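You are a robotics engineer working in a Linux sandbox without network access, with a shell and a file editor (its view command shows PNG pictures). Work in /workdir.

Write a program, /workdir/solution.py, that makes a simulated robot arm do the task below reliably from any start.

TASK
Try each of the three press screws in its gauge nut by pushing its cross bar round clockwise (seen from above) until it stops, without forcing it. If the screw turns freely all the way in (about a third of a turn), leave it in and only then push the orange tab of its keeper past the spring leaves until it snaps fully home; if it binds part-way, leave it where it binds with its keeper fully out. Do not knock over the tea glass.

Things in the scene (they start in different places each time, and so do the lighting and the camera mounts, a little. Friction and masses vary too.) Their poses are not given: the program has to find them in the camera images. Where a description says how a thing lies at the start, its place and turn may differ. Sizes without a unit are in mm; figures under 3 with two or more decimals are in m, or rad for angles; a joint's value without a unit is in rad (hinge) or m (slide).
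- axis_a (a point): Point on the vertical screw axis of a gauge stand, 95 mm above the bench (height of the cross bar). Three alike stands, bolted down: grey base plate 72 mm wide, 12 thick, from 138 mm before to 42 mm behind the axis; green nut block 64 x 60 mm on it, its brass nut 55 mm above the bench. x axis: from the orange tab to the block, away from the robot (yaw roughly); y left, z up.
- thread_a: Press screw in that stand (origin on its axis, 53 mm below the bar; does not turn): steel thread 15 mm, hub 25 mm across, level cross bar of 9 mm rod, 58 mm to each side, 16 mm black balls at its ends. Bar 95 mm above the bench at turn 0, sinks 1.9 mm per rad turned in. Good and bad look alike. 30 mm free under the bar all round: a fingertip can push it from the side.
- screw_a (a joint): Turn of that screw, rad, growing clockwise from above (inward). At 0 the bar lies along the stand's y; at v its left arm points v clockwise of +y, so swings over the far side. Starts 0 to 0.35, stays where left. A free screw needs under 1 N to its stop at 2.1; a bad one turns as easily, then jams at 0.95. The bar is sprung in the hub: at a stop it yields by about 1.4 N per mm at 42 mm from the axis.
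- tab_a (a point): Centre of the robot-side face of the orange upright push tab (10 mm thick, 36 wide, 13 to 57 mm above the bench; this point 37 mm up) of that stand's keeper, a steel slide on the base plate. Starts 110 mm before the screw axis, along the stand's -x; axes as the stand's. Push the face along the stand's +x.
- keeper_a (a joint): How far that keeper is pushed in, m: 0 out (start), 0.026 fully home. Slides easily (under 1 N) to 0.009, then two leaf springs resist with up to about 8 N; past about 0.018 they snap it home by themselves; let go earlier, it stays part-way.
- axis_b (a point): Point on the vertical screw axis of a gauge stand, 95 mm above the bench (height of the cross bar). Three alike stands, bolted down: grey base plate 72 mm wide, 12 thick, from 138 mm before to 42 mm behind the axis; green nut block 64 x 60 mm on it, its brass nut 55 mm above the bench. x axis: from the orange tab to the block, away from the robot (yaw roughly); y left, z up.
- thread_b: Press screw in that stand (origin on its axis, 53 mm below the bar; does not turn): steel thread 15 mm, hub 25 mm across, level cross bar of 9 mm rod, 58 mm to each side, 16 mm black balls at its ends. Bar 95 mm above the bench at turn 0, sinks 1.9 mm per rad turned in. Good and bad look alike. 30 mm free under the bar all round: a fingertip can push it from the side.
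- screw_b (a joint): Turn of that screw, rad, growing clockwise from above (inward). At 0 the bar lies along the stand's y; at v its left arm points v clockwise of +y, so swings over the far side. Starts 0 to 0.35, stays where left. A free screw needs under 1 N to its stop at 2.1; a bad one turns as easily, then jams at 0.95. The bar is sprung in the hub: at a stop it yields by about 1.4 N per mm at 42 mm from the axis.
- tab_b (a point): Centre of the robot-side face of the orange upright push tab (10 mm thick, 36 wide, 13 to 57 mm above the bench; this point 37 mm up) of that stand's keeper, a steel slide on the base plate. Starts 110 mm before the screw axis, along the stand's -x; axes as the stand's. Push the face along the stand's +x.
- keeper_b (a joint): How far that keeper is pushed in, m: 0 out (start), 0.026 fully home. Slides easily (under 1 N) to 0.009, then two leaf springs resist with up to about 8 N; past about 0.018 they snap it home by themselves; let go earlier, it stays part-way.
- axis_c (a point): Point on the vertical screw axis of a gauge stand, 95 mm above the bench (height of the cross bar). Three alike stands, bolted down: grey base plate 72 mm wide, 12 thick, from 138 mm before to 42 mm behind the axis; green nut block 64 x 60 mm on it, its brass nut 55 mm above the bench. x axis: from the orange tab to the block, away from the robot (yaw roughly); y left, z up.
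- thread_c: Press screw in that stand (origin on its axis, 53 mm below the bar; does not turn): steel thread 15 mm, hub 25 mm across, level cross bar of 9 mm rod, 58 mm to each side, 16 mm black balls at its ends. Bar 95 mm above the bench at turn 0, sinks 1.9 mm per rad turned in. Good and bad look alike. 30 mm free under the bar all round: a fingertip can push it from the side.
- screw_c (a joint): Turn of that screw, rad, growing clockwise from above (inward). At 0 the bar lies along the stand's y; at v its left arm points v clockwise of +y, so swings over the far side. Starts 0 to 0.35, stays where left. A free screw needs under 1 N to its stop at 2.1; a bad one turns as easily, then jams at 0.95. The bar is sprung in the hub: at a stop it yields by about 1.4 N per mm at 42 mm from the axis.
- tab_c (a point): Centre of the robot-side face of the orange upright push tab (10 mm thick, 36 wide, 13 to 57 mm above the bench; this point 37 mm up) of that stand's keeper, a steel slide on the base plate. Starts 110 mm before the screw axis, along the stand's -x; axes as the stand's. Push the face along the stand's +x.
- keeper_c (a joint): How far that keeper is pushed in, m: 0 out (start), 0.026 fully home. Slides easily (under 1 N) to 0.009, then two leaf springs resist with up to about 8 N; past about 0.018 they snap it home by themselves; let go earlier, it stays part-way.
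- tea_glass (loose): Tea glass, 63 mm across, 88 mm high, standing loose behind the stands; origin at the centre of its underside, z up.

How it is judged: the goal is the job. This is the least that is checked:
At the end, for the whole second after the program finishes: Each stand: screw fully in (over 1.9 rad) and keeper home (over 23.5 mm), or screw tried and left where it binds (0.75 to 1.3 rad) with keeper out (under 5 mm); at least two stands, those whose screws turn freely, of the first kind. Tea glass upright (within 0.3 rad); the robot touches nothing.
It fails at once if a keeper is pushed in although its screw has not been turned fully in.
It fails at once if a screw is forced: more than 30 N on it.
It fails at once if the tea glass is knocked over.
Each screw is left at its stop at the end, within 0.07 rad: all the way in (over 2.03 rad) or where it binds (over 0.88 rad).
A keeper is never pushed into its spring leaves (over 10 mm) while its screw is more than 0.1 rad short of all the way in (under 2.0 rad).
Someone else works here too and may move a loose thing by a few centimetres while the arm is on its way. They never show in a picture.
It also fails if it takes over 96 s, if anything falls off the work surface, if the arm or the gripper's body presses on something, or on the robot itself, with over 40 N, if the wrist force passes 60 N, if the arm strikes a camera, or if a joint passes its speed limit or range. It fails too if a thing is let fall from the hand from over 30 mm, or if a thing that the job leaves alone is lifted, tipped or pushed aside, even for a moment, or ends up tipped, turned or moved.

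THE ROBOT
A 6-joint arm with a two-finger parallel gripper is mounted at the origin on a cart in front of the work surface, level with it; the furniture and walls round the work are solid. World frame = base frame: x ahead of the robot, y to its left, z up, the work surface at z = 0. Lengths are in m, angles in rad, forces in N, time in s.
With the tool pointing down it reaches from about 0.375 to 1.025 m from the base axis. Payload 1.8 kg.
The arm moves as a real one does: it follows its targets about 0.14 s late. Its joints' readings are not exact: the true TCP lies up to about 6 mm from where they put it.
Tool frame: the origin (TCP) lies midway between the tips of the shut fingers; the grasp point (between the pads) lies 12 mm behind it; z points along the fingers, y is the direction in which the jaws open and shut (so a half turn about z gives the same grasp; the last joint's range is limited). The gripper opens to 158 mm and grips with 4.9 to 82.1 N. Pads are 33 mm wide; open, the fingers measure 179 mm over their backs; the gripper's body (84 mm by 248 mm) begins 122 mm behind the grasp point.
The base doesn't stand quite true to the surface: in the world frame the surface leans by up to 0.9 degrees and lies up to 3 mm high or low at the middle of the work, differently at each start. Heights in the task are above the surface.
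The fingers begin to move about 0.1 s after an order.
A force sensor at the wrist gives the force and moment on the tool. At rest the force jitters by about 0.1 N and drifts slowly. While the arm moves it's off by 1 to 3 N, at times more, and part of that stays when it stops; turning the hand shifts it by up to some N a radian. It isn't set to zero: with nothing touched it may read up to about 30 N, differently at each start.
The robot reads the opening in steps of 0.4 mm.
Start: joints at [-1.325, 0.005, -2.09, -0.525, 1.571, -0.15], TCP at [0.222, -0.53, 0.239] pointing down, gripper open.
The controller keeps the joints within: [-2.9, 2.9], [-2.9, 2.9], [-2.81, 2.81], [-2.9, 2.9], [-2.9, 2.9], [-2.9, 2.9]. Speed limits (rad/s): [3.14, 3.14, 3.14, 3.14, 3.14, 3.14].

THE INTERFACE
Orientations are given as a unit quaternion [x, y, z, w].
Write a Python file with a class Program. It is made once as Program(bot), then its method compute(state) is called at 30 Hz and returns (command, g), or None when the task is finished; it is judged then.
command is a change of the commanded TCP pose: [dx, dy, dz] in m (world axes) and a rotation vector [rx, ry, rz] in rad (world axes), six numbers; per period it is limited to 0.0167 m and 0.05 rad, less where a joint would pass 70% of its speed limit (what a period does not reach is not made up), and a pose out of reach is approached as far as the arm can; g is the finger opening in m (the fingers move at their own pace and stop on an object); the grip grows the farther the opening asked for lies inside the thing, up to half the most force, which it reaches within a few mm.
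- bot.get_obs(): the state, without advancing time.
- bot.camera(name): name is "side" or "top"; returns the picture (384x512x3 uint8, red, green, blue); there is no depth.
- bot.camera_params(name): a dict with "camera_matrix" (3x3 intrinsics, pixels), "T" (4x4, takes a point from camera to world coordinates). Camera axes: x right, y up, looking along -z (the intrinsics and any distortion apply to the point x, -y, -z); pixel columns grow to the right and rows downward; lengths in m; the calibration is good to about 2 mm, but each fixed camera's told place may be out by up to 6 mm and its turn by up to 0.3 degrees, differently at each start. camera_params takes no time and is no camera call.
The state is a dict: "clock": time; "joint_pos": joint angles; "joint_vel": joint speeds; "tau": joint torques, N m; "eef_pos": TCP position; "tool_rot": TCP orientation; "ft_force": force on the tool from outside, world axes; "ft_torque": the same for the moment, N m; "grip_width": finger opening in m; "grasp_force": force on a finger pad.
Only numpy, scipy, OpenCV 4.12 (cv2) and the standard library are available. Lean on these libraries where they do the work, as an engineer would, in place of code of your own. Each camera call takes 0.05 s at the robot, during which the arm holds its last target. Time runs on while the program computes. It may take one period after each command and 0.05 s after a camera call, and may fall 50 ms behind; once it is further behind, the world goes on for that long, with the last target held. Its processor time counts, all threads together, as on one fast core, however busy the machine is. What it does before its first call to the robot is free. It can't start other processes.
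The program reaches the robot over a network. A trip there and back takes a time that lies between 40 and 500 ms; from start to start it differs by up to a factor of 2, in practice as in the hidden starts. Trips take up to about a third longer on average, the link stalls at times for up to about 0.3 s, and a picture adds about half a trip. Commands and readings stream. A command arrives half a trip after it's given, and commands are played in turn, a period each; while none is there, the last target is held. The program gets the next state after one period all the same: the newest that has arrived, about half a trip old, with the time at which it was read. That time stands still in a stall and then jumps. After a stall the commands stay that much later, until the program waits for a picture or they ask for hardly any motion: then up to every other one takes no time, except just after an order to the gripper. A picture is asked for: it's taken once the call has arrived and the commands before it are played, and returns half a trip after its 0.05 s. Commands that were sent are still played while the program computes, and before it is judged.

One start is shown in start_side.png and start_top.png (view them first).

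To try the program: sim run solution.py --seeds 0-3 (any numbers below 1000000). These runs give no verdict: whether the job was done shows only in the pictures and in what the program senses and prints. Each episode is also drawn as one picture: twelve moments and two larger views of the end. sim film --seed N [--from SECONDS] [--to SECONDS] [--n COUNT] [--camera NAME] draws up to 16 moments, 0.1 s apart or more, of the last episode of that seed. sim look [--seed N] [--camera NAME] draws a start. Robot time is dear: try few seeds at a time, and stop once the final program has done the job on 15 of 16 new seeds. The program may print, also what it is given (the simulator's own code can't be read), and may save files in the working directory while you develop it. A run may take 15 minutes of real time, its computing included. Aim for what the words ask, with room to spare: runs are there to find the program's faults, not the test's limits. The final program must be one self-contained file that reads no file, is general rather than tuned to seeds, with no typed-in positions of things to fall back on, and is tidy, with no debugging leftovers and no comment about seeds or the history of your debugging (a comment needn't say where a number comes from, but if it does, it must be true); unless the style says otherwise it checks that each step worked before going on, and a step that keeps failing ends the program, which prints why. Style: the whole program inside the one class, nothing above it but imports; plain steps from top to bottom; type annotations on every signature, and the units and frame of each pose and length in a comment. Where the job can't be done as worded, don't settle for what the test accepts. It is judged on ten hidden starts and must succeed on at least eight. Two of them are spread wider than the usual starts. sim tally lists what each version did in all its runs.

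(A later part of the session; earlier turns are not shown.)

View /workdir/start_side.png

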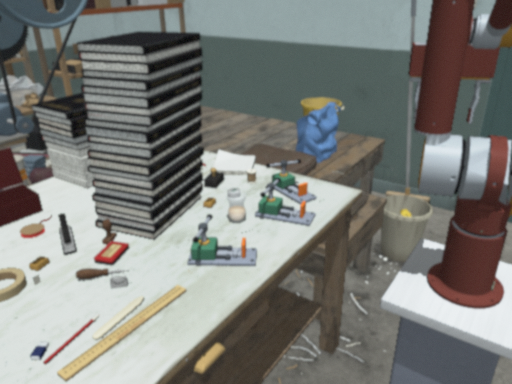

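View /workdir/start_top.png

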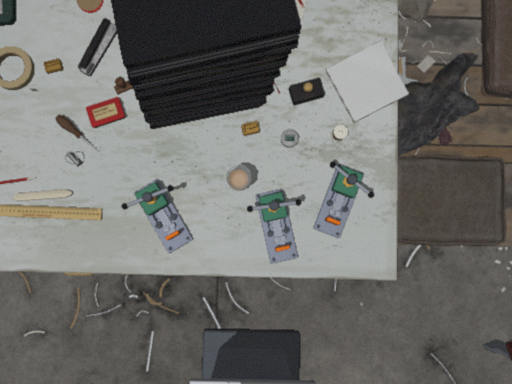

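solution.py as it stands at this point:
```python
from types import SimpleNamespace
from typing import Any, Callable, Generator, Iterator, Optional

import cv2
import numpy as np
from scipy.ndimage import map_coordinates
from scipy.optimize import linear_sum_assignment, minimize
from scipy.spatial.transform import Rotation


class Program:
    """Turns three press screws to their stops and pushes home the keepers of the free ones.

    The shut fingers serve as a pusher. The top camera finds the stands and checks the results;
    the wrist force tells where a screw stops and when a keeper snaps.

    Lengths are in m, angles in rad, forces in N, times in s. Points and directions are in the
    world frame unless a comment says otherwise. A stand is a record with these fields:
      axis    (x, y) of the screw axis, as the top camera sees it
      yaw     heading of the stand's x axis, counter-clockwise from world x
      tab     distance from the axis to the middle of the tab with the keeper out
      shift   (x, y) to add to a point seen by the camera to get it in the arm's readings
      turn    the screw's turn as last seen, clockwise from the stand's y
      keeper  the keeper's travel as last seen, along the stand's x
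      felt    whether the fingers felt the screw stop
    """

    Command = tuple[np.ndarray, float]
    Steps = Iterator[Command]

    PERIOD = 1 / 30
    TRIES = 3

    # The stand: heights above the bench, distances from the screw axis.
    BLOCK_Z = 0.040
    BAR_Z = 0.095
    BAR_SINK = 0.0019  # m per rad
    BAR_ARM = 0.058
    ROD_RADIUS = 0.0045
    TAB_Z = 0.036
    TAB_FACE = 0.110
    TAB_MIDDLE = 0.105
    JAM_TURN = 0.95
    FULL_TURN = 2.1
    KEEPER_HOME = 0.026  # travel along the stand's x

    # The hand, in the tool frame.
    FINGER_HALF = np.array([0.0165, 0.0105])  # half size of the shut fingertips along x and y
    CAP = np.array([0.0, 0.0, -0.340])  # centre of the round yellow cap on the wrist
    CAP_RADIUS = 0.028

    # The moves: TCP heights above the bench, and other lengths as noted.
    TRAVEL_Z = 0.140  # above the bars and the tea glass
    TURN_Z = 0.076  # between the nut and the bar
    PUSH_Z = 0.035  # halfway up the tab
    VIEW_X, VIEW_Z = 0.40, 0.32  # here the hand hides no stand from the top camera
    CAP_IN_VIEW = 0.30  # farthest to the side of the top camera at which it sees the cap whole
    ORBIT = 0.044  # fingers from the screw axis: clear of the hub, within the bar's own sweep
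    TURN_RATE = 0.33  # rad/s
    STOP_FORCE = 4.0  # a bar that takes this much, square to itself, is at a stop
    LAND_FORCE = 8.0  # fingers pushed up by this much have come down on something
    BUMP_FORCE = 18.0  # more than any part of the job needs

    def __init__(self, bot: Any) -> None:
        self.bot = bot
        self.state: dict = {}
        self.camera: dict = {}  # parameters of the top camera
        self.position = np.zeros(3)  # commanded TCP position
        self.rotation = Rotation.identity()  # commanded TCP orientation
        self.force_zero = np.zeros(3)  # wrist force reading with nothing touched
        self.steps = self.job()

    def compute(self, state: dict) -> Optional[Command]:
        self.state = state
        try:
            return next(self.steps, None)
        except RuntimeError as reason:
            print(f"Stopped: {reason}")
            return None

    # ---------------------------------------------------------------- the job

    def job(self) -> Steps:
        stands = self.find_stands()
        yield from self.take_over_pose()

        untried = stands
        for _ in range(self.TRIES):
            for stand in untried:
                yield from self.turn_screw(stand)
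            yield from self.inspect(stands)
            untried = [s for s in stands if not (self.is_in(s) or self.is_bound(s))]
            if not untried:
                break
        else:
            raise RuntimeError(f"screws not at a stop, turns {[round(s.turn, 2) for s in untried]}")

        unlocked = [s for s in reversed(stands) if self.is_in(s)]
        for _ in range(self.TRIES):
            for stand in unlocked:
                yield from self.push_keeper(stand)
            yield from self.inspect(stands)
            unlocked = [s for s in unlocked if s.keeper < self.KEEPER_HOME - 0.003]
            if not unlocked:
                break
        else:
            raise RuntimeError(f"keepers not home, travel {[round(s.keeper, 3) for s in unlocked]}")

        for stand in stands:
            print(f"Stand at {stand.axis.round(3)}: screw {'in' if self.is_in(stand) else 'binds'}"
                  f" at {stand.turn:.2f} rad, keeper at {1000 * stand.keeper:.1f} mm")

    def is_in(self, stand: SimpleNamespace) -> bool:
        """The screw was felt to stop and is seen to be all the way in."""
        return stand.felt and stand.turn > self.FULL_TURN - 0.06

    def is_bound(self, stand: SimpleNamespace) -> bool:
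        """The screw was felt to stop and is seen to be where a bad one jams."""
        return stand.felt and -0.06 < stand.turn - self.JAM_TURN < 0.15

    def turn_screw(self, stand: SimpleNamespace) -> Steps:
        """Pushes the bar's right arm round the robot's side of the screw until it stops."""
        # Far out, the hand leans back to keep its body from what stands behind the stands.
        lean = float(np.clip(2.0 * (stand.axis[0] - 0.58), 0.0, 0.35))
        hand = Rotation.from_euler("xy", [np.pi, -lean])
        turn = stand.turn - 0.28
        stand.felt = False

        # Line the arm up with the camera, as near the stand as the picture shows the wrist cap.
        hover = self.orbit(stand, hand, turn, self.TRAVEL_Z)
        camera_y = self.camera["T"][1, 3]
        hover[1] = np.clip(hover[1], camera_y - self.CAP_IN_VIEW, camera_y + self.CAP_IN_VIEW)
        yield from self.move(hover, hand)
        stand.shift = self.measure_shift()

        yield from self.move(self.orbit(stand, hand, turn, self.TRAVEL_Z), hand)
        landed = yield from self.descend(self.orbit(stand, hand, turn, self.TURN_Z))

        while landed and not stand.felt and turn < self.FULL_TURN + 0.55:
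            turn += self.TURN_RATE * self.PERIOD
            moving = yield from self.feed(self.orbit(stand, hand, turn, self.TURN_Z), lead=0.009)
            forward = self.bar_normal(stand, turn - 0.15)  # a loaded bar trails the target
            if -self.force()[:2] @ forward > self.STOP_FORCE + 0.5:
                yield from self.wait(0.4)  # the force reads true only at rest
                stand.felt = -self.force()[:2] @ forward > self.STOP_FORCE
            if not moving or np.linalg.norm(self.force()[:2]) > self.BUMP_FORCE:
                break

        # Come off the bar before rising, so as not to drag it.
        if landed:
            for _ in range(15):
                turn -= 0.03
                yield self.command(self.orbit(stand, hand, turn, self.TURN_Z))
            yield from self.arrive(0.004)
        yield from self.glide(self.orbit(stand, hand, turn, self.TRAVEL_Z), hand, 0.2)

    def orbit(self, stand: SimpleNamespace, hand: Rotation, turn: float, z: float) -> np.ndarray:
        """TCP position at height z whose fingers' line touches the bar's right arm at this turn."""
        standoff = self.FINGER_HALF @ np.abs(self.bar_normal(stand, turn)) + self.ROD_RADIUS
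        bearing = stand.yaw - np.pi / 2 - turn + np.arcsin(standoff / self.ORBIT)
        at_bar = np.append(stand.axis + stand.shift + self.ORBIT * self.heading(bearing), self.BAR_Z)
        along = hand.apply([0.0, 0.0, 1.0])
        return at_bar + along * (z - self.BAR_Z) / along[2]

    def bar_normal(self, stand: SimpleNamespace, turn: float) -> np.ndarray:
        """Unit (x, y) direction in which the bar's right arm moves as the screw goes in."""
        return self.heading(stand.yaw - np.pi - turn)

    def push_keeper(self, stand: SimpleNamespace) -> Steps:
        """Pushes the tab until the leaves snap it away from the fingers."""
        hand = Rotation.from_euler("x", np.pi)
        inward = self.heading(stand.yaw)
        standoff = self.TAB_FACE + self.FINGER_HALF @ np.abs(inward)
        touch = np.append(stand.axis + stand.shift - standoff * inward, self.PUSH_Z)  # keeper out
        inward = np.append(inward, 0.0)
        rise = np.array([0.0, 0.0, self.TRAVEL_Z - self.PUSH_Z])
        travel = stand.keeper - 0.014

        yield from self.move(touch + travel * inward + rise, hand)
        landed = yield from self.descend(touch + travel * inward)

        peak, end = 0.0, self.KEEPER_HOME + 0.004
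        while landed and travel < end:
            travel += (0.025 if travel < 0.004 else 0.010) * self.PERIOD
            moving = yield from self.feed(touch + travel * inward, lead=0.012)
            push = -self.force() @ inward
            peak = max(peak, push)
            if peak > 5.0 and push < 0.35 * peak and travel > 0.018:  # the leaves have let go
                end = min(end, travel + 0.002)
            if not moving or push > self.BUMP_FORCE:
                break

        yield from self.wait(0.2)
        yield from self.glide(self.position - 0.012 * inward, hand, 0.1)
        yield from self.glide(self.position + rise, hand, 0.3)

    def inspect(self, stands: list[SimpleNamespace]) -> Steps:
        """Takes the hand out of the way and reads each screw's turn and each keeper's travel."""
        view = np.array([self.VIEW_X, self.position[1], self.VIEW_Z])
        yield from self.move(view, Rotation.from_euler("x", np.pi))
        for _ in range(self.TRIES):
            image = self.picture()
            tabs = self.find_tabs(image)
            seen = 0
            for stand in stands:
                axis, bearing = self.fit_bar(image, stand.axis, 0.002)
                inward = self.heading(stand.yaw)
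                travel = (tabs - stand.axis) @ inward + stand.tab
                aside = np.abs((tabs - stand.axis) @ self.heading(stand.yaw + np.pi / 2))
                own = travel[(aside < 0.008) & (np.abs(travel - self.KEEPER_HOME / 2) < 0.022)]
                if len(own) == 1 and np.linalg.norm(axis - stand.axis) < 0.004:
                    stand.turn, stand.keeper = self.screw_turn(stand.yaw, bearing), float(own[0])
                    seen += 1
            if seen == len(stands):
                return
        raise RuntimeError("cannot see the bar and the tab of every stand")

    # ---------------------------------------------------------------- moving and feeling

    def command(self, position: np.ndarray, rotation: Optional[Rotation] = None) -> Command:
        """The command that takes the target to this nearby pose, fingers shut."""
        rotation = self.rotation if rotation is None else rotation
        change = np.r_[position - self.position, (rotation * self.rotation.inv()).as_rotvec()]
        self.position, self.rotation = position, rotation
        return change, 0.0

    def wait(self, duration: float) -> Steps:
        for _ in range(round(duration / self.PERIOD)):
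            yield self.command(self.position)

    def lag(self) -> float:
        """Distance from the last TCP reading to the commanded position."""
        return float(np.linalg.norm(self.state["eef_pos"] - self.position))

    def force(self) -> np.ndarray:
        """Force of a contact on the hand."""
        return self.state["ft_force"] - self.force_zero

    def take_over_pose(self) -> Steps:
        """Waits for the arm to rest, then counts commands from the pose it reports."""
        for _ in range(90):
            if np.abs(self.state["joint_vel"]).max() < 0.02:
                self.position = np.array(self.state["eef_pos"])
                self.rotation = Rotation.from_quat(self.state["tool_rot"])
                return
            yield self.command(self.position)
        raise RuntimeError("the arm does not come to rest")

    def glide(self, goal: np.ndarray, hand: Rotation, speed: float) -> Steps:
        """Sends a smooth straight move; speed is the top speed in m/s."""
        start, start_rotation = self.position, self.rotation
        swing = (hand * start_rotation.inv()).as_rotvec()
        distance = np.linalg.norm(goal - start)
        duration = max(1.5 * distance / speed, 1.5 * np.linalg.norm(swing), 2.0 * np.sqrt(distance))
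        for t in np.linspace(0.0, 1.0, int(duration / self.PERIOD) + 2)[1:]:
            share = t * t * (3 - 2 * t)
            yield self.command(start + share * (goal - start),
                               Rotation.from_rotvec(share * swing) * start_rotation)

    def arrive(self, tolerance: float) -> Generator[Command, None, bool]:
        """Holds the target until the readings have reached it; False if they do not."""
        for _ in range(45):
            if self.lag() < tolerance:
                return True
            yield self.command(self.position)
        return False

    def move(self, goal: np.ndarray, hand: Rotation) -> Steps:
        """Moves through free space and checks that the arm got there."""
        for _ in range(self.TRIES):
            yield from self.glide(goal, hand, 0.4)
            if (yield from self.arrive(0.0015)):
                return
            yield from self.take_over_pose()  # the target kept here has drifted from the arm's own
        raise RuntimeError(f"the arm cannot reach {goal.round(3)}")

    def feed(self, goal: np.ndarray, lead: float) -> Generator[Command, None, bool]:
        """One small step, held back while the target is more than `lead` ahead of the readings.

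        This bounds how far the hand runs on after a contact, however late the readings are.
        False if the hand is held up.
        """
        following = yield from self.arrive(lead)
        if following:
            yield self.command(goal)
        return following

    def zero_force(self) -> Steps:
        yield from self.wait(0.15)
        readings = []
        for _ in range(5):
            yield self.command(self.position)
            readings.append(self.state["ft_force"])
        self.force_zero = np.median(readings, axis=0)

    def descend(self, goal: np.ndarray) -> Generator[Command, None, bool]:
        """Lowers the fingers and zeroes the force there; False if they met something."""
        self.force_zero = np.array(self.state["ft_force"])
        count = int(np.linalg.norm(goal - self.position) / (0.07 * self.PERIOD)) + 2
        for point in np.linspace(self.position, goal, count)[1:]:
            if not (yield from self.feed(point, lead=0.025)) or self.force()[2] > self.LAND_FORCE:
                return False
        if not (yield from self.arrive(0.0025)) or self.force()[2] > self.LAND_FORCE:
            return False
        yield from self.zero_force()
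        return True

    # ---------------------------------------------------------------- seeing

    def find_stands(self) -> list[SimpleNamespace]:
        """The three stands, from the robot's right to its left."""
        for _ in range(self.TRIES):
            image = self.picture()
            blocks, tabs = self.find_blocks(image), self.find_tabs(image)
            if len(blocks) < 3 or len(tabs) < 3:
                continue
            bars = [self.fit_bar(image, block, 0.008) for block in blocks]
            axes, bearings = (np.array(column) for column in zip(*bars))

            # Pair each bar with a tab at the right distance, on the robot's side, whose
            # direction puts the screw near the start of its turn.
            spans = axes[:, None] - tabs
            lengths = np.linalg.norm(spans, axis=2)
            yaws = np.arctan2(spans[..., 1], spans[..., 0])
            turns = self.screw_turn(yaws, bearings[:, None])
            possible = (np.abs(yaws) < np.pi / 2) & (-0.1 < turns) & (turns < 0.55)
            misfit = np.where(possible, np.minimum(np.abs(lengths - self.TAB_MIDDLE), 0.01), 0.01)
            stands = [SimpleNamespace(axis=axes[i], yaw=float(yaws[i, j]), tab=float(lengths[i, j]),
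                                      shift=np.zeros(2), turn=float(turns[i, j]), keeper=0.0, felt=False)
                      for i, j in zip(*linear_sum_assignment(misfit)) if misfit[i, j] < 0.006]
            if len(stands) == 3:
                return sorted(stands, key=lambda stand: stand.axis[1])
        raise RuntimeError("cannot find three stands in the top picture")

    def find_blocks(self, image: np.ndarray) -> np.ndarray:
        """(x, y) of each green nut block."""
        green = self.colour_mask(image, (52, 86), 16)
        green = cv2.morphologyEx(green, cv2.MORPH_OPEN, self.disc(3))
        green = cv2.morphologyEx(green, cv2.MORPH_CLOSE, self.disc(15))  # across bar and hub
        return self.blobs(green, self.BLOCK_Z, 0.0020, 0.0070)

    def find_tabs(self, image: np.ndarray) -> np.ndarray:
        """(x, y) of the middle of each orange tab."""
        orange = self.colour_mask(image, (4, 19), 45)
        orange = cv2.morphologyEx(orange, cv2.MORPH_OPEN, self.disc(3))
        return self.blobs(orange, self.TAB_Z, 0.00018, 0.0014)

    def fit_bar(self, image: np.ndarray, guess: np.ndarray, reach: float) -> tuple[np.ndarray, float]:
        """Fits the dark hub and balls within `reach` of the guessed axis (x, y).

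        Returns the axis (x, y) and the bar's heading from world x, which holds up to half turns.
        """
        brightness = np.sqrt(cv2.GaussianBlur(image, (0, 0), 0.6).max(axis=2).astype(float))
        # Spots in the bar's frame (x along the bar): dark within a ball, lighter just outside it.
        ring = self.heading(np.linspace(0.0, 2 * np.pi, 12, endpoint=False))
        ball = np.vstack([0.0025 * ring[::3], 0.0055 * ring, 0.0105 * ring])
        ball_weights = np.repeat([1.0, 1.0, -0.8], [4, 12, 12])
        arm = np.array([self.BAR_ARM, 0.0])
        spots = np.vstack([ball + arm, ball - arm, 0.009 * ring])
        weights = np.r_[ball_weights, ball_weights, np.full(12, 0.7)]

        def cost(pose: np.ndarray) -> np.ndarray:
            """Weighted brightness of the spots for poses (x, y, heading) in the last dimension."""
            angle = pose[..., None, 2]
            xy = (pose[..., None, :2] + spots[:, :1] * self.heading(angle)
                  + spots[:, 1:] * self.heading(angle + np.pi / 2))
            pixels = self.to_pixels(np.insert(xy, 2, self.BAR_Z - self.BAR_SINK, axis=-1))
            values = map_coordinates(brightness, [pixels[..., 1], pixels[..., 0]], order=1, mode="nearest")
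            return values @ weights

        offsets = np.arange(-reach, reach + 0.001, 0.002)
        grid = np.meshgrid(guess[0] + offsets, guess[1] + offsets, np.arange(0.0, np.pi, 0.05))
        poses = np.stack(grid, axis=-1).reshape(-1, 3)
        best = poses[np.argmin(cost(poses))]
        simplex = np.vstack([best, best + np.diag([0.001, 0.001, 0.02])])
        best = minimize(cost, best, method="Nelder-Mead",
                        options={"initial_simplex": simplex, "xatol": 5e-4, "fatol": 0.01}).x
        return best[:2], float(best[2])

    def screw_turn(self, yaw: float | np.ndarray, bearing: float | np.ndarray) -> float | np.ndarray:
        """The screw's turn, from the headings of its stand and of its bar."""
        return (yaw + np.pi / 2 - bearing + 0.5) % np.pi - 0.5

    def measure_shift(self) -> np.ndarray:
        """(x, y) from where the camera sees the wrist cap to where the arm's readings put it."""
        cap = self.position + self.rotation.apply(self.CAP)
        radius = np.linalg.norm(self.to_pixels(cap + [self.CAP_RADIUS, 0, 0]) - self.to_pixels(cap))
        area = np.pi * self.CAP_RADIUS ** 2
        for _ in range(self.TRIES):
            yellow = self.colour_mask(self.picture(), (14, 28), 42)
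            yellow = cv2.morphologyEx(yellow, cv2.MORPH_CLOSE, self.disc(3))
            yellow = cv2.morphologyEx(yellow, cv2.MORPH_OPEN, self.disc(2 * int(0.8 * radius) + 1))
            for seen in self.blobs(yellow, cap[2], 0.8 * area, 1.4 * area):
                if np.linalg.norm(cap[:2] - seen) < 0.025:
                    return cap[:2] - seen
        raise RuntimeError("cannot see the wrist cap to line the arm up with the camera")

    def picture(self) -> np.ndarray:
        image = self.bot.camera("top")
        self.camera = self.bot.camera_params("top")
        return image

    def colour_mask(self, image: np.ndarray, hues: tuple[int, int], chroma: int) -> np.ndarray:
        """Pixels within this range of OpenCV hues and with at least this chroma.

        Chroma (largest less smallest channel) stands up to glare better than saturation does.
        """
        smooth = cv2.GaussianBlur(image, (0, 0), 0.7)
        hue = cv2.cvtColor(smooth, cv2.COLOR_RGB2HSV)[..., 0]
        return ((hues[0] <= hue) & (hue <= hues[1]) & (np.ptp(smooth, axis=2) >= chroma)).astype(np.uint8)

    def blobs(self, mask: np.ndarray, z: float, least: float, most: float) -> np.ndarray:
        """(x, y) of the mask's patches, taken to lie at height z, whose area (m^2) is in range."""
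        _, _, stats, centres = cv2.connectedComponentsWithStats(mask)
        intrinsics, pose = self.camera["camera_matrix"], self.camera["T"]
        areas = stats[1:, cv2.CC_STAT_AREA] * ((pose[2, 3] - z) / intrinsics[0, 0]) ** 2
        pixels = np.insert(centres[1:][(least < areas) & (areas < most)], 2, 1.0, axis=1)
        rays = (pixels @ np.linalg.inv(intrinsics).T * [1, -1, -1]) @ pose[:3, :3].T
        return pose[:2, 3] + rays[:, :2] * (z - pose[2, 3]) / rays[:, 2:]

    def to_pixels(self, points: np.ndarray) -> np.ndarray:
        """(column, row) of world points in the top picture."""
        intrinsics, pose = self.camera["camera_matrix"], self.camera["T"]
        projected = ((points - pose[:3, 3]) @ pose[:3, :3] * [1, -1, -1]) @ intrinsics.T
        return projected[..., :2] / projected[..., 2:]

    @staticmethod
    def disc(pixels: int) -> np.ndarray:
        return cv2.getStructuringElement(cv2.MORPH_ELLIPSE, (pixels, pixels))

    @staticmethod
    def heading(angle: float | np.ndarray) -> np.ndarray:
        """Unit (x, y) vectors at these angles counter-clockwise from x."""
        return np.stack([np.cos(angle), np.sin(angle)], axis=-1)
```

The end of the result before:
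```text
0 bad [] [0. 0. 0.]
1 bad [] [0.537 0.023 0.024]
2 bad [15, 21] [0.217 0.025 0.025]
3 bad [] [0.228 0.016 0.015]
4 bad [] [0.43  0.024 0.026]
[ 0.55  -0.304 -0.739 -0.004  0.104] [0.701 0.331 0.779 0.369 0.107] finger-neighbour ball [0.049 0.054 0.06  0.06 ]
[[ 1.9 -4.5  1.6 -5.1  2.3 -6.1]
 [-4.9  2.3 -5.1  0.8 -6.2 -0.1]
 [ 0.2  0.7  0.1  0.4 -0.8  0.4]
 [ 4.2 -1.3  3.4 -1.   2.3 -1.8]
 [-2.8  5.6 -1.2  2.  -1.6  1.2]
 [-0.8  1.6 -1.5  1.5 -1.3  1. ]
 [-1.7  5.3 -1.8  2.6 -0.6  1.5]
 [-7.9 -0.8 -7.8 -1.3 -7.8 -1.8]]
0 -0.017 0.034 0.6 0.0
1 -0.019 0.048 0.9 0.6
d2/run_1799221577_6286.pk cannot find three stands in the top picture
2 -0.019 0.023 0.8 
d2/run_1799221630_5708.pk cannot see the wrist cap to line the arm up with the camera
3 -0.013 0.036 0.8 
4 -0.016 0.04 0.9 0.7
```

```bash
cd /workdir; python3 - <<'E'
s=open('solution.py').read()
def sub(a,b):
    global s
    assert a in s,a;s=s.replace(a,b)
sub('''    def picture(self) -> np.ndarray:
''','''    def picture(self) -> np.ndarray:
        """A top picture, scaled so that the bench has the same brightness in any light."""
''')
sub('''("top")
        return image''','''("top")
        return cv2.convertScaleAbs(image, alpha=165.0 / np.percentile(image[::4, ::4], 80))''')
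sub("(14, 28), 42","(14, 28), 55")
open('solution.py','w').write(s)
E
python3 stress.py; cat solution.py | sed -n 1,215p
```

```text
0 bad [] [0. 0. 0.]
1 bad [15] [0.478 0.022 0.022]
2 bad [] [0.285 0.01  0.01 ]
3 bad [] [0.255 0.017 0.017]
4 bad [] [0.4   0.026 0.027]
[ 0.55  -0.304 -0.738 -0.004  0.104] [0.701 0.331 0.78  0.367 0.107] finger-neighbour ball [0.049 0.054 0.059 0.06 ]
[[ 1.6 -4.1  1.7 -4.9  2.1 -6.7]
 [-4.8  2.3 -4.9  1.2 -5.8 -0.3]
 [ 0.1  0.7 -0.2  0.4 -0.4  0.1]
 [ 4.2 -1.3  3.3 -1.2  2.7 -1.7]
 [-2.9  5.9 -1.1  2.  -1.6  1. ]
 [-1.1  1.7 -1.3  1.5 -1.5  1. ]
 [-1.8  5.5 -1.2  2.4 -0.9  1.4]
 [-8.2 -0.6 -8.3 -1.1 -7.8 -2. ]]
0 -0.019 0.028 0.4 0.0
1 -0.023 0.043 0.9 1.2
2 -0.02 0.027 0.5 0.4
3 -0.019 0.033 0.6 0.8
4 -0.015 0.043 1.0 0.5
from types import SimpleNamespace
from typing import Any, Callable, Generator, Iterator, Optional

import cv2
import numpy as np
from scipy.ndimage import map_coordinates
from scipy.optimize import linear_sum_assignment, minimize
from scipy.spatial.transform import Rotation


class Program:
    """Turns three press screws to their stops and pushes home the keepers of the free ones.

    The shut fingers serve as a pusher. The top camera finds the stands and checks the results;
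    the wrist force tells where a screw stops and when a keeper snaps.

    Lengths are in m, angles in rad, forces in N, times in s. Points and directions are in the
    world frame unless a comment says otherwise. A stand is a record with these fields:
      axis    (x, y) of the screw axis, as the top camera sees it
      yaw     heading of the stand's x axis, counter-clockwise from world x
      tab     distance from the axis to the middle of the tab with the keeper out
      shift   (x, y) to add to a point seen by the camera to get it in the arm's readings
      turn    the screw's turn as last seen, clockwise from the stand's y
      keeper  the keeper's travel as last seen, along the stand's x
      felt    whether the fingers felt the screw stop
    """

    Command = tuple[np.ndarray, float]
    Steps = Iterator[Command]

    PERIOD = 1 / 30
    TRIES = 3

    # The stand: heights above the bench, distances from the screw axis.
    BLOCK_Z = 0.040
    BAR_Z = 0.095
    BAR_SINK = 0.0019  # m per rad
    BAR_ARM = 0.058
    ROD_RADIUS = 0.0045
    TAB_Z = 0.036
    TAB_FACE = 0.110
    TAB_MIDDLE = 0.105
    JAM_TURN = 0.95
    FULL_TURN = 2.1
    KEEPER_HOME = 0.026  # travel along the stand's x

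    # The hand, in the tool frame.
    FINGER_HALF = np.array([0.0165, 0.0105])  # half size of the shut fingertips along x and y
    CAP = np.array([0.0, 0.0, -0.340])  # centre of the round yellow cap on the wrist
    CAP_RADIUS = 0.028

    # The moves: TCP heights above the bench, and other lengths as noted.
    TRAVEL_Z = 0.140  # above the bars and the tea glass
    TURN_Z = 0.076  # between the nut and the bar
    PUSH_Z = 0.035  # halfway up the tab
    VIEW_X, VIEW_Z = 0.40, 0.32  # here the hand hides no stand from the top camera
    CAP_IN_VIEW = 0.30  # farthest to the side of the top camera at which it sees the cap whole
    ORBIT = 0.044  # fingers from the screw axis: clear of the hub, within the bar's own sweep
    TURN_RATE = 0.33  # rad/s
    STOP_FORCE = 4.0  # a bar that takes this much, square to itself, is at a stop
    LAND_FORCE = 8.0  # fingers pushed up by this much have come down on something
    BUMP_FORCE = 18.0  # more than any part of the job needs

    def __init__(self, bot: Any) -> None:
        self.bot = bot
        self.state: dict = {}
        self.camera: dict = {}  # parameters of the top camera
        self.position = np.zeros(3)  # commanded TCP position
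        self.rotation = Rotation.identity()  # commanded TCP orientation
        self.force_zero = np.zeros(3)  # wrist force reading with nothing touched
        self.steps = self.job()

    def compute(self, state: dict) -> Optional[Command]:
        self.state = state
        try:
            return next(self.steps, None)
        except RuntimeError as reason:
            print(f"Stopped: {reason}")
            return None

    # ---------------------------------------------------------------- the job

    def job(self) -> Steps:
        stands = self.find_stands()
        yield from self.take_over_pose()

        untried = stands
        for _ in range(self.TRIES):
            for stand in untried:
                yield from self.turn_screw(stand)
            yield from self.inspect(stands)
            untried = [s for s in stands if not (self.is_in(s) or self.is_bound(s))]
            if not untried:
                break
        else:
            raise RuntimeError(f"screws not at a stop, turns {[round(s.turn, 2) for s in untried]}")

        unlocked = [s for s in reversed(stands) if self.is_in(s)]
        for _ in range(self.TRIES):
            for stand in unlocked:
                yield from self.push_keeper(stand)
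            yield from self.inspect(stands)
            unlocked = [s for s in unlocked if s.keeper < self.KEEPER_HOME - 0.003]
            if not unlocked:
                break
        else:
            raise RuntimeError(f"keepers not home, travel {[round(s.keeper, 3) for s in unlocked]}")

        for stand in stands:
            print(f"Stand at {stand.axis.round(3)}: screw {'in' if self.is_in(stand) else 'binds'}"
                  f" at {stand.turn:.2f} rad, keeper at {1000 * stand.keeper:.1f} mm")

    def is_in(self, stand: SimpleNamespace) -> bool:
        """The screw was felt to stop and is seen to be all the way in."""
        return stand.felt and stand.turn > self.FULL_TURN - 0.06

    def is_bound(self, stand: SimpleNamespace) -> bool:
        """The screw was felt to stop and is seen to be where a bad one jams."""
        return stand.felt and -0.06 < stand.turn - self.JAM_TURN < 0.15

    def turn_screw(self, stand: SimpleNamespace) -> Steps:
        """Pushes the bar's right arm round the robot's side of the screw until it stops."""
        # Far out, the hand leans back to keep its body from what stands behind the stands.
        lean = float(np.clip(2.0 * (stand.axis[0] - 0.58), 0.0, 0.35))
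        hand = Rotation.from_euler("xy", [np.pi, -lean])
        turn = stand.turn - 0.28
        stand.felt = False

        # Line the arm up with the camera, as near the stand as the picture shows the wrist cap.
        hover = self.orbit(stand, hand, turn, self.TRAVEL_Z)
        camera_y = self.camera["T"][1, 3]
        hover[1] = np.clip(hover[1], camera_y - self.CAP_IN_VIEW, camera_y + self.CAP_IN_VIEW)
        yield from self.move(hover, hand)
        stand.shift = self.measure_shift()

        yield from self.move(self.orbit(stand, hand, turn, self.TRAVEL_Z), hand)
        landed = yield from self.descend(self.orbit(stand, hand, turn, self.TURN_Z))

        while landed and not stand.felt and turn < self.FULL_TURN + 0.55:
            turn += self.TURN_RATE * self.PERIOD
            moving = yield from self.feed(self.orbit(stand, hand, turn, self.TURN_Z), lead=0.009)
            forward = self.bar_normal(stand, turn - 0.15)  # a loaded bar trails the target
            if -self.force()[:2] @ forward > self.STOP_FORCE + 0.5:
                yield from self.wait(0.4)  # the force reads true only at rest
                stand.felt = -self.force()[:2] @ forward > self.STOP_FORCE
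            if not moving or np.linalg.norm(self.force()[:2]) > self.BUMP_FORCE:
                break

        # Come off the bar before rising, so as not to drag it.
        if landed:
            for _ in range(15):
                turn -= 0.03
                yield self.command(self.orbit(stand, hand, turn, self.TURN_Z))
            yield from self.arrive(0.004)
        yield from self.glide(self.orbit(stand, hand, turn, self.TRAVEL_Z), hand, 0.2)

    def orbit(self, stand: SimpleNamespace, hand: Rotation, turn: float, z: float) -> np.ndarray:
        """TCP position at height z whose fingers' line touches the bar's right arm at this turn."""
        standoff = self.FINGER_HALF @ np.abs(self.bar_normal(stand, turn)) + self.ROD_RADIUS
        bearing = stand.yaw - np.pi / 2 - turn + np.arcsin(standoff / self.ORBIT)
        at_bar = np.append(stand.axis + stand.shift + self.ORBIT * self.heading(bearing), self.BAR_Z)
        along = hand.apply([0.0, 0.0, 1.0])
        return at_bar + along * (z - self.BAR_Z) / along[2]

    def bar_normal(self, stand: SimpleNamespace, turn: float) -> np.ndarray:
        """Unit (x, y) direction in which the bar's right arm moves as the screw goes in."""
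        return self.heading(stand.yaw - np.pi - turn)

    def push_keeper(self, stand: SimpleNamespace) -> Steps:
        """Pushes the tab until the leaves snap it away from the fingers."""
        hand = Rotation.from_euler("x", np.pi)
        inward = self.heading(stand.yaw)
        standoff = self.TAB_FACE + self.FINGER_HALF @ np.abs(inward)
        touch = np.append(stand.axis + stand.shift - standoff * inward, self.PUSH_Z)  # keeper out
        inward = np.append(inward, 0.0)
        rise = np.array([0.0, 0.0, self.TRAVEL_Z - self.PUSH_Z])
        travel = stand.keeper - 0.014

        yield from self.move(touch + travel * inward + rise, hand)
        landed = yield from self.descend(touch + travel * inward)

        peak, end = 0.0, self.KEEPER_HOME + 0.004
        while landed and travel < end:
            travel += (0.025 if travel < 0.004 else 0.010) * self.PERIOD
            moving = yield from self.feed(touch + travel * inward, lead=0.012)
            push = -self.force() @ inward
            peak = max(peak, push)
            if peak > 5.0 and push < 0.35 * peak and travel > 0.018:  # the leaves have let go
                end = min(end, travel + 0.002)
            if not moving or push > self.BUMP_FORCE:
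                break

        yield from self.wait(0.2)
        yield from self.glide(self.position - 0.012 * inward, hand, 0.1)
        yield from self.glide(self.position + rise, hand, 0.3)

    def inspect(self, stands: list[SimpleNamespace]) -> Steps:
        """Takes the hand out of the way and reads each screw's turn and each keeper's travel."""
        view = np.array([self.VIEW_X, self.position[1], self.VIEW_Z])
        yield from self.move(view, Rotation.from_euler("x", np.pi))
        for _ in range(self.TRIES):
            image = self.picture()
            tabs = self.find_tabs(image)
            seen = 0
            for stand in stands:
                axis, bearing = self.fit_bar(image, stand.axis, 0.002)
                inward = self.heading(stand.yaw)
                travel = (tabs - stand.axis) @ inward + stand.tab
                aside = np.abs((tabs - stand.axis) @ self.heading(stand.yaw + np.pi / 2))
                own = travel[(aside < 0.008) & (np.abs(travel - self.KEEPER_HOME / 2) < 0.022)]
                if len(own) == 1 and np.linalg.norm(axis - stand.axis) < 0.004:
                    stand.turn, stand.keeper = self.screw_turn(stand.yaw, bearing), float(own[0])
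                    seen += 1
            if seen == len(stands):
                return
```

```bash
cd /workdir; python3 - <<'E'
s=open('solution.py').read()
def sub(a,b):
    global s
    assert a in s,a;s=s.replace(a,b)
sub("Any, Callable, ","Any, ")
sub("self.KEEPER_HOME - 0.003]","self.KEEPER_HOME - 0.002]")
sub('''        for stand in stands:
            print(''','''        if not all(self.is_in(s) or self.is_bound(s) for s in stands):
            raise RuntimeError("a screw has come off its stop")
        for stand in stands:
            print(''')
sub('''False if they met something."""
''','''False if they met something."""
        if self.state["grip_width"] > 0.003:
            raise RuntimeError("the fingers have not shut")
''')
sub('''"""TCP position at height z whose fingers' line touches the bar's right arm at this turn."""''','''"""TCP position, at height z along the tool axis, for touching the right arm at this turn."""''')
sub('''    def zero_force(self) -> Steps:
''','''    def zero_force(self) -> Steps:
        """Takes the wrist force at rest as the reading with nothing touched."""
''')
open('solution.py','w').write(s)
E
sim run solution.py --seeds 200-207
```

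```text
seed 200: ran (55.53 s, 0.18 s of it while the program computed)
  peaks (forces smoothed over 0.04 s; joint_speed as a share of its limit): {'wrist_N': 14.82, 'joint_speed': 0.35}
  printed:
    Stand at [ 0.666 -0.205]: screw binds at 0.98 rad, keeper at 0.1 mm
    Stand at [ 0.559 -0.003]: screw in at 2.11 rad, keeper at 26.1 mm
    Stand at [0.585 0.169]: screw in at 2.08 rad, keeper at 26.1 mm
seed 201: ran (56.73 s, 0.17 s of it while the program computed)
  peaks (forces smoothed over 0.04 s; joint_speed as a share of its limit): {'wrist_N': 11.66, 'joint_speed': 0.35}
  printed:
    Stand at [ 0.633 -0.283]: screw binds at 0.96 rad, keeper at 0.0 mm
    Stand at [0.564 0.043]: screw in at 2.10 rad, keeper at 26.3 mm
    Stand at [0.598 0.319]: screw in at 2.08 rad, keeper at 26.1 mm
seed 202: ran (55.54 s, 0.17 s of it while the program computed)
  peaks (forces smoothed over 0.04 s; joint_speed as a share of its limit): {'wrist_N': 15.12, 'joint_speed': 0.32}
  printed:
    Stand at [ 0.617 -0.304]: screw binds at 0.97 rad, keeper at -0.1 mm
    Stand at [ 0.682 -0.091]: screw in at 2.11 rad, keeper at 26.1 mm
    Stand at [0.596 0.296]: screw in at 2.07 rad, keeper at 26.3 mm
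seed 203: ran (56.41 s, 0.19 s of it while the program computed)
  peaks (forces smoothed over 0.04 s; joint_speed as a share of its limit): {'wrist_N': 12.74, 'joint_speed': 0.33}; upsets: ['tea_glass was moved 23 mm at 15.4 s']
  printed:
    Stand at [ 0.707 -0.113]: screw binds at 0.96 rad, keeper at -0.2 mm
    Stand at [0.625 0.077]: screw in at 2.11 rad, keeper at 26.1 mm
    Stand at [0.569 0.225]: screw in at 2.09 rad, keeper at 26.2 mm
seed 204: ran (56.32 s, 0.16 s of it while the program computed)
  peaks (forces smoothed over 0.04 s; joint_speed as a share of its limit): {'wrist_N': 14.59, 'joint_speed': 0.29}
  printed:
    Stand at [ 0.657 -0.24 ]: screw in at 2.12 rad, keeper at 26.1 mm
    Stand at [ 0.644 -0.105]: screw in at 2.09 rad, keeper at 26.2 mm
    Stand at [0.575 0.222]: screw binds at 0.95 rad, keeper at 0.0 mm
seed 205: ran (54.25 s, 0.15 s of it while the program computed)
  peaks (forces smoothed over 0.04 s; joint_speed as a share of its limit): {'wrist_N': 13.25, 'joint_speed': 0.29}; upsets: ['tea_glass was moved 21 mm at 22.2 s']
  printed:
    Stand at [ 0.647 -0.263]: screw in at 2.12 rad, keeper at 26.1 mm
    Stand at [ 0.698 -0.075]: screw in at 2.11 rad, keeper at 26.0 mm
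    Stand at [0.607 0.278]: screw binds at 0.93 rad, keeper at 0.0 mm
seed 206: ran (56.19 s, 0.15 s of it while the program computed)
  peaks (forces smoothed over 0.04 s; joint_speed as a share of its limit): {'wrist_N': 15.19, 'joint_speed': 0.31}; upsets: ['tea_glass was moved 22 mm at 16.7 s']
  printed:
    Stand at [ 0.591 -0.159]: screw in at 2.13 rad, keeper at 25.9 mm
    Stand at [0.649 0.057]: screw in at 2.10 rad, keeper at 26.4 mm
    Stand at [0.661 0.262]: screw binds at 0.95 rad, keeper at 0.0 mm
seed 207: ran (57.69 s, 0.19 s of it while the program computed)
  peaks (forces smoothed over 0.04 s; joint_speed as a share of its limit): {'wrist_N': 12.29, 'joint_speed': 0.33}; upsets: ['tea_glass was moved 16 mm at 26.0 s']
  printed:
    Stand at [ 0.607 -0.272]: screw in at 2.13 rad, keeper at 26.5 mm
    Stand at [ 0.713 -0.077]: screw binds at 0.96 rad, keeper at 0.0 mm
    Stand at [0.576 0.158]: screw in at 2.10 rad, keeper at 26.4 mm
seed 200 drawn, picture: /workdir/pics/film_59_200.png
seed 201 drawn, picture: /workdir/pics/film_59_201.png
seed 202 drawn, picture: /workdir/pics/film_59_202.png
seed 203 drawn, picture: /workdir/pics/film_59_203.png
seed 204 drawn, picture: /workdir/pics/film_59_204.png
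seed 205 drawn, picture: /workdir/pics/film_59_205.png
seed 206 drawn, picture: /workdir/pics/film_59_206.png
seed 207 drawn, picture: /workdir/pics/film_59_207.png
8 run
```

```bash
cd /workdir; sim run solution.py --seeds 208-215 | grep -v -E "drawn|printed"; python3 - <<'E'
import cv2,glob,numpy as np
ims=[cv2.imread(glob.glob(f'pics/film_*_{s}.png')[0]) for s in range(200,216)]
t=[cv2.resize(i[675+110:675+340,70:520],None,fx=1.05,fy=1.05) for i in ims]
cv2.imwrite('pics/a.png',np.vstack([np.hstack(t[i:i+4]) for i in range(0,16,4)]))
t=[i[675+140:675+370,700:1060] for i in ims]
cv2.imwrite('pics/b.png',np.vstack([np.hstack(t[i:i+4]) for i in range(0,16,4)]))
E
sim tally
```

View /workdir/pics/a.png

View /workdir/pics/b.png

```text
seed 208: ran (56.22 s, 0.24 s of it while the program computed)
  peaks (forces smoothed over 0.04 s; joint_speed as a share of its limit): {'wrist_N': 14.0, 'joint_speed': 0.33}
    Stand at [ 0.629 -0.216]: screw binds at 0.96 rad, keeper at -0.0 mm
    Stand at [ 0.619 -0.037]: screw in at 2.09 rad, keeper at 26.2 mm
    Stand at [0.616 0.293]: screw in at 2.09 rad, keeper at 26.3 mm
seed 209: ran (57.19 s, 0.24 s of it while the program computed)
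  peaks (forces smoothed over 0.04 s; joint_speed as a share of its limit): {'wrist_N': 13.77, 'joint_speed': 0.31}
    Stand at [ 0.678 -0.216]: screw in at 2.10 rad, keeper at 26.7 mm
    Stand at [0.657 0.065]: screw binds at 0.95 rad, keeper at 0.0 mm
    Stand at [0.636 0.299]: screw in at 2.08 rad, keeper at 26.5 mm
seed 210: ran (57.37 s, 0.28 s of it while the program computed)
  peaks (forces smoothed over 0.04 s; joint_speed as a share of its limit): {'wrist_N': 14.08, 'joint_speed': 0.3}; upsets: ['tea_glass was moved 23 mm at 18.0 s']
    Stand at [ 0.635 -0.237]: screw in at 2.13 rad, keeper at 26.4 mm
    Stand at [0.608 0.049]: screw in at 2.11 rad, keeper at 26.3 mm
    Stand at [0.597 0.23 ]: screw binds at 0.94 rad, keeper at 0.0 mm
seed 211: ran (56.74 s, 0.23 s of it while the program computed)
  peaks (forces smoothed over 0.04 s; joint_speed as a share of its limit): {'wrist_N': 15.6, 'joint_speed': 0.34}; upsets: ['tea_glass was moved 22 mm at 25.5 s']
    Stand at [ 0.664 -0.242]: screw binds at 0.95 rad, keeper at 0.0 mm
    Stand at [ 0.558 -0.029]: screw in at 2.10 rad, keeper at 26.0 mm
    Stand at [0.625 0.314]: screw in at 2.10 rad, keeper at 26.2 mm
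seed 212: ran (55.9 s, 0.16 s of it while the program computed)
  peaks (forces smoothed over 0.04 s; joint_speed as a share of its limit): {'wrist_N': 12.48, 'joint_speed': 0.32}
    Stand at [ 0.645 -0.3  ]: screw binds at 0.97 rad, keeper at -0.0 mm
    Stand at [ 0.592 -0.152]: screw in at 2.12 rad, keeper at 26.2 mm
    Stand at [0.638 0.301]: screw in at 2.10 rad, keeper at 26.4 mm
seed 213: ran (55.63 s, 0.17 s of it while the program computed)
  peaks (forces smoothed over 0.04 s; joint_speed as a share of its limit): {'wrist_N': 12.61, 'joint_speed': 0.31}
    Stand at [ 0.577 -0.206]: screw in at 2.11 rad, keeper at 26.3 mm
    Stand at [ 0.653 -0.047]: screw in at 2.11 rad, keeper at 26.2 mm
    Stand at [0.631 0.269]: screw binds at 0.94 rad, keeper at 0.0 mm
seed 214: ran (57.22 s, 0.2 s of it while the program computed)
  peaks (forces smoothed over 0.04 s; joint_speed as a share of its limit): {'wrist_N': 13.09, 'joint_speed': 0.34}; upsets: ['tea_glass was moved 24 mm at 19.3 s']
    Stand at [ 0.583 -0.267]: screw in at 2.14 rad, keeper at 26.4 mm
    Stand at [ 0.628 -0.074]: screw binds at 0.97 rad, keeper at 0.0 mm
    Stand at [0.643 0.249]: screw in at 2.08 rad, keeper at 26.6 mm
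seed 215: ran (53.88 s, 0.17 s of it while the program computed)
  peaks (forces smoothed over 0.04 s; joint_speed as a share of its limit): {'wrist_N': 13.13, 'joint_speed': 0.34}; upsets: ['tea_glass was moved 25 mm at 12.0 s']
    Stand at [ 0.653 -0.207]: screw binds at 0.96 rad, keeper at -0.1 mm
    Stand at [0.593 0.012]: screw in at 2.11 rad, keeper at 26.2 mm
    Stand at [0.617 0.224]: screw in at 2.09 rad, keeper at 26.4 mm
8 run
version 1, grab.py: 42 runs, on seeds 0-13,100-127; peak wrist force 3 N, highest fall 0 mm, largest shift of a thing to be left alone 0 mm
version 2, probe.py: 1 runs, on seeds 0; peak wrist force 3 N, highest fall 0 mm, largest shift of a thing to be left alone 0 mm
version 3, dev.py: 2 runs, on seeds 0-1; peak wrist force 14 N, highest fall 0 mm, largest shift of a thing to be left alone 0 mm
version 4, dev.py: 6 runs, on seeds 4-9; peak wrist force 17 N, highest fall 0 mm, largest shift of a thing to be left alone 0 mm
version 5, solution.py as it stands: 16 runs, on seeds 200-215; peak wrist force 16 N, highest fall 0 mm, largest shift of a thing to be left alone 0 mm
```

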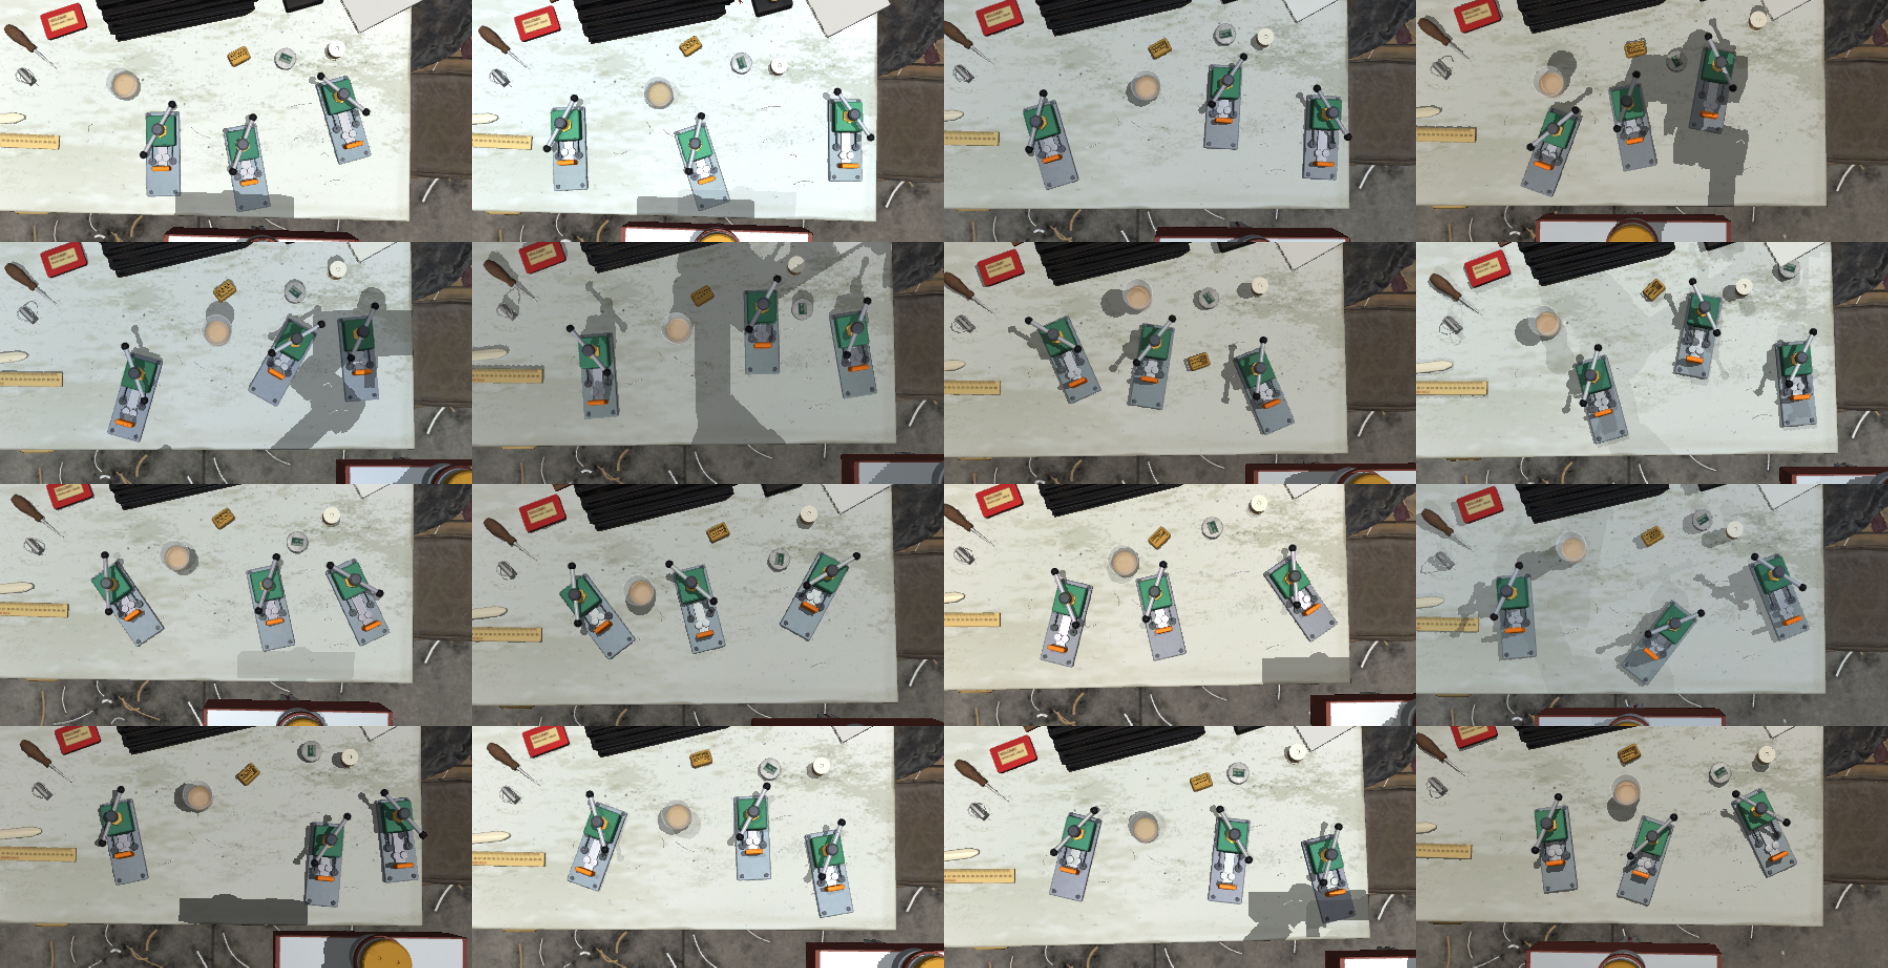

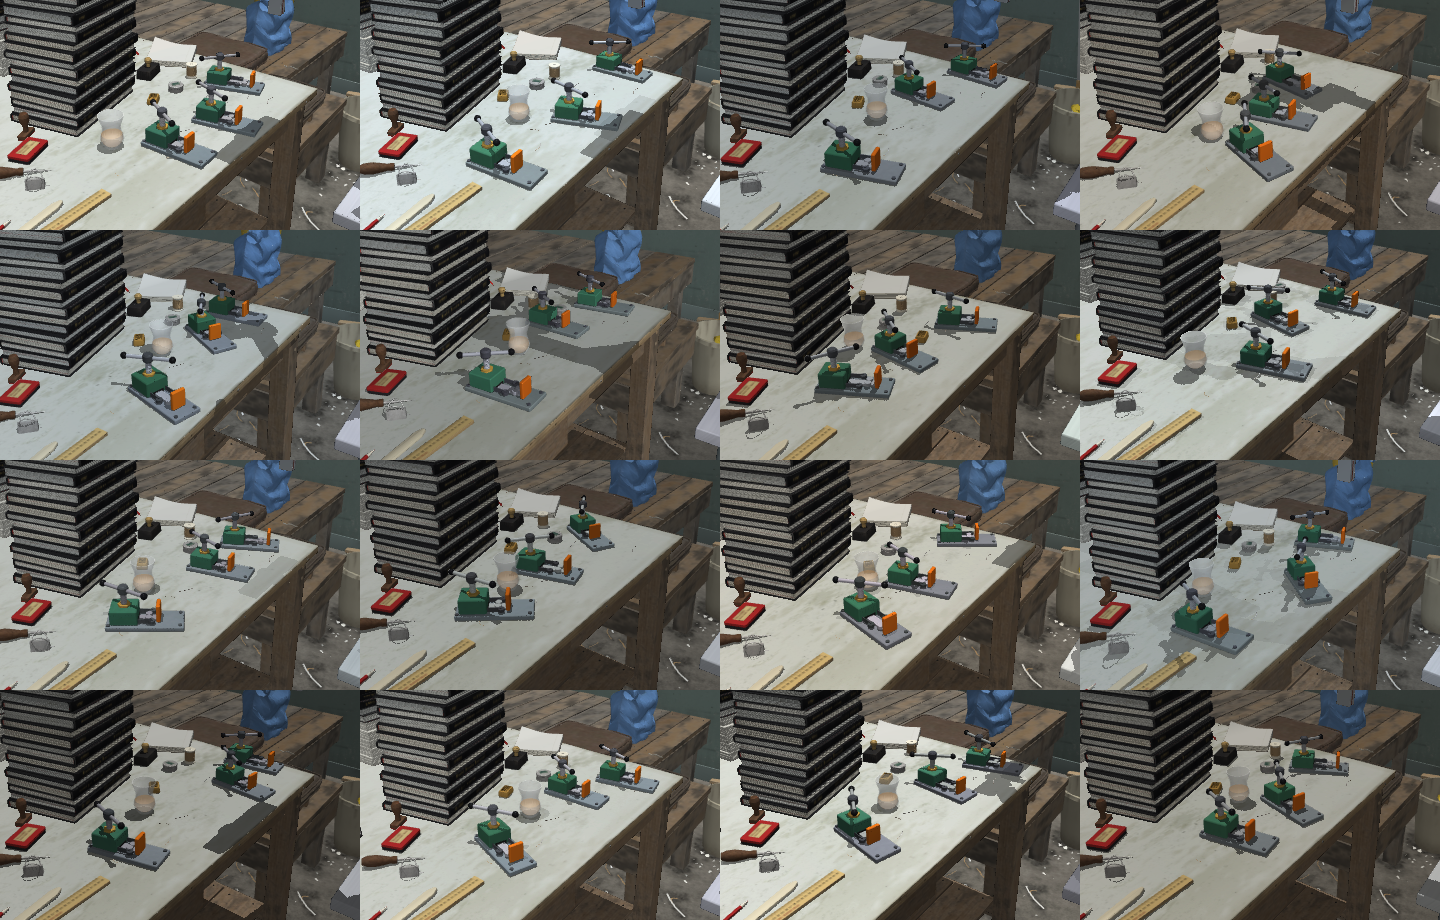

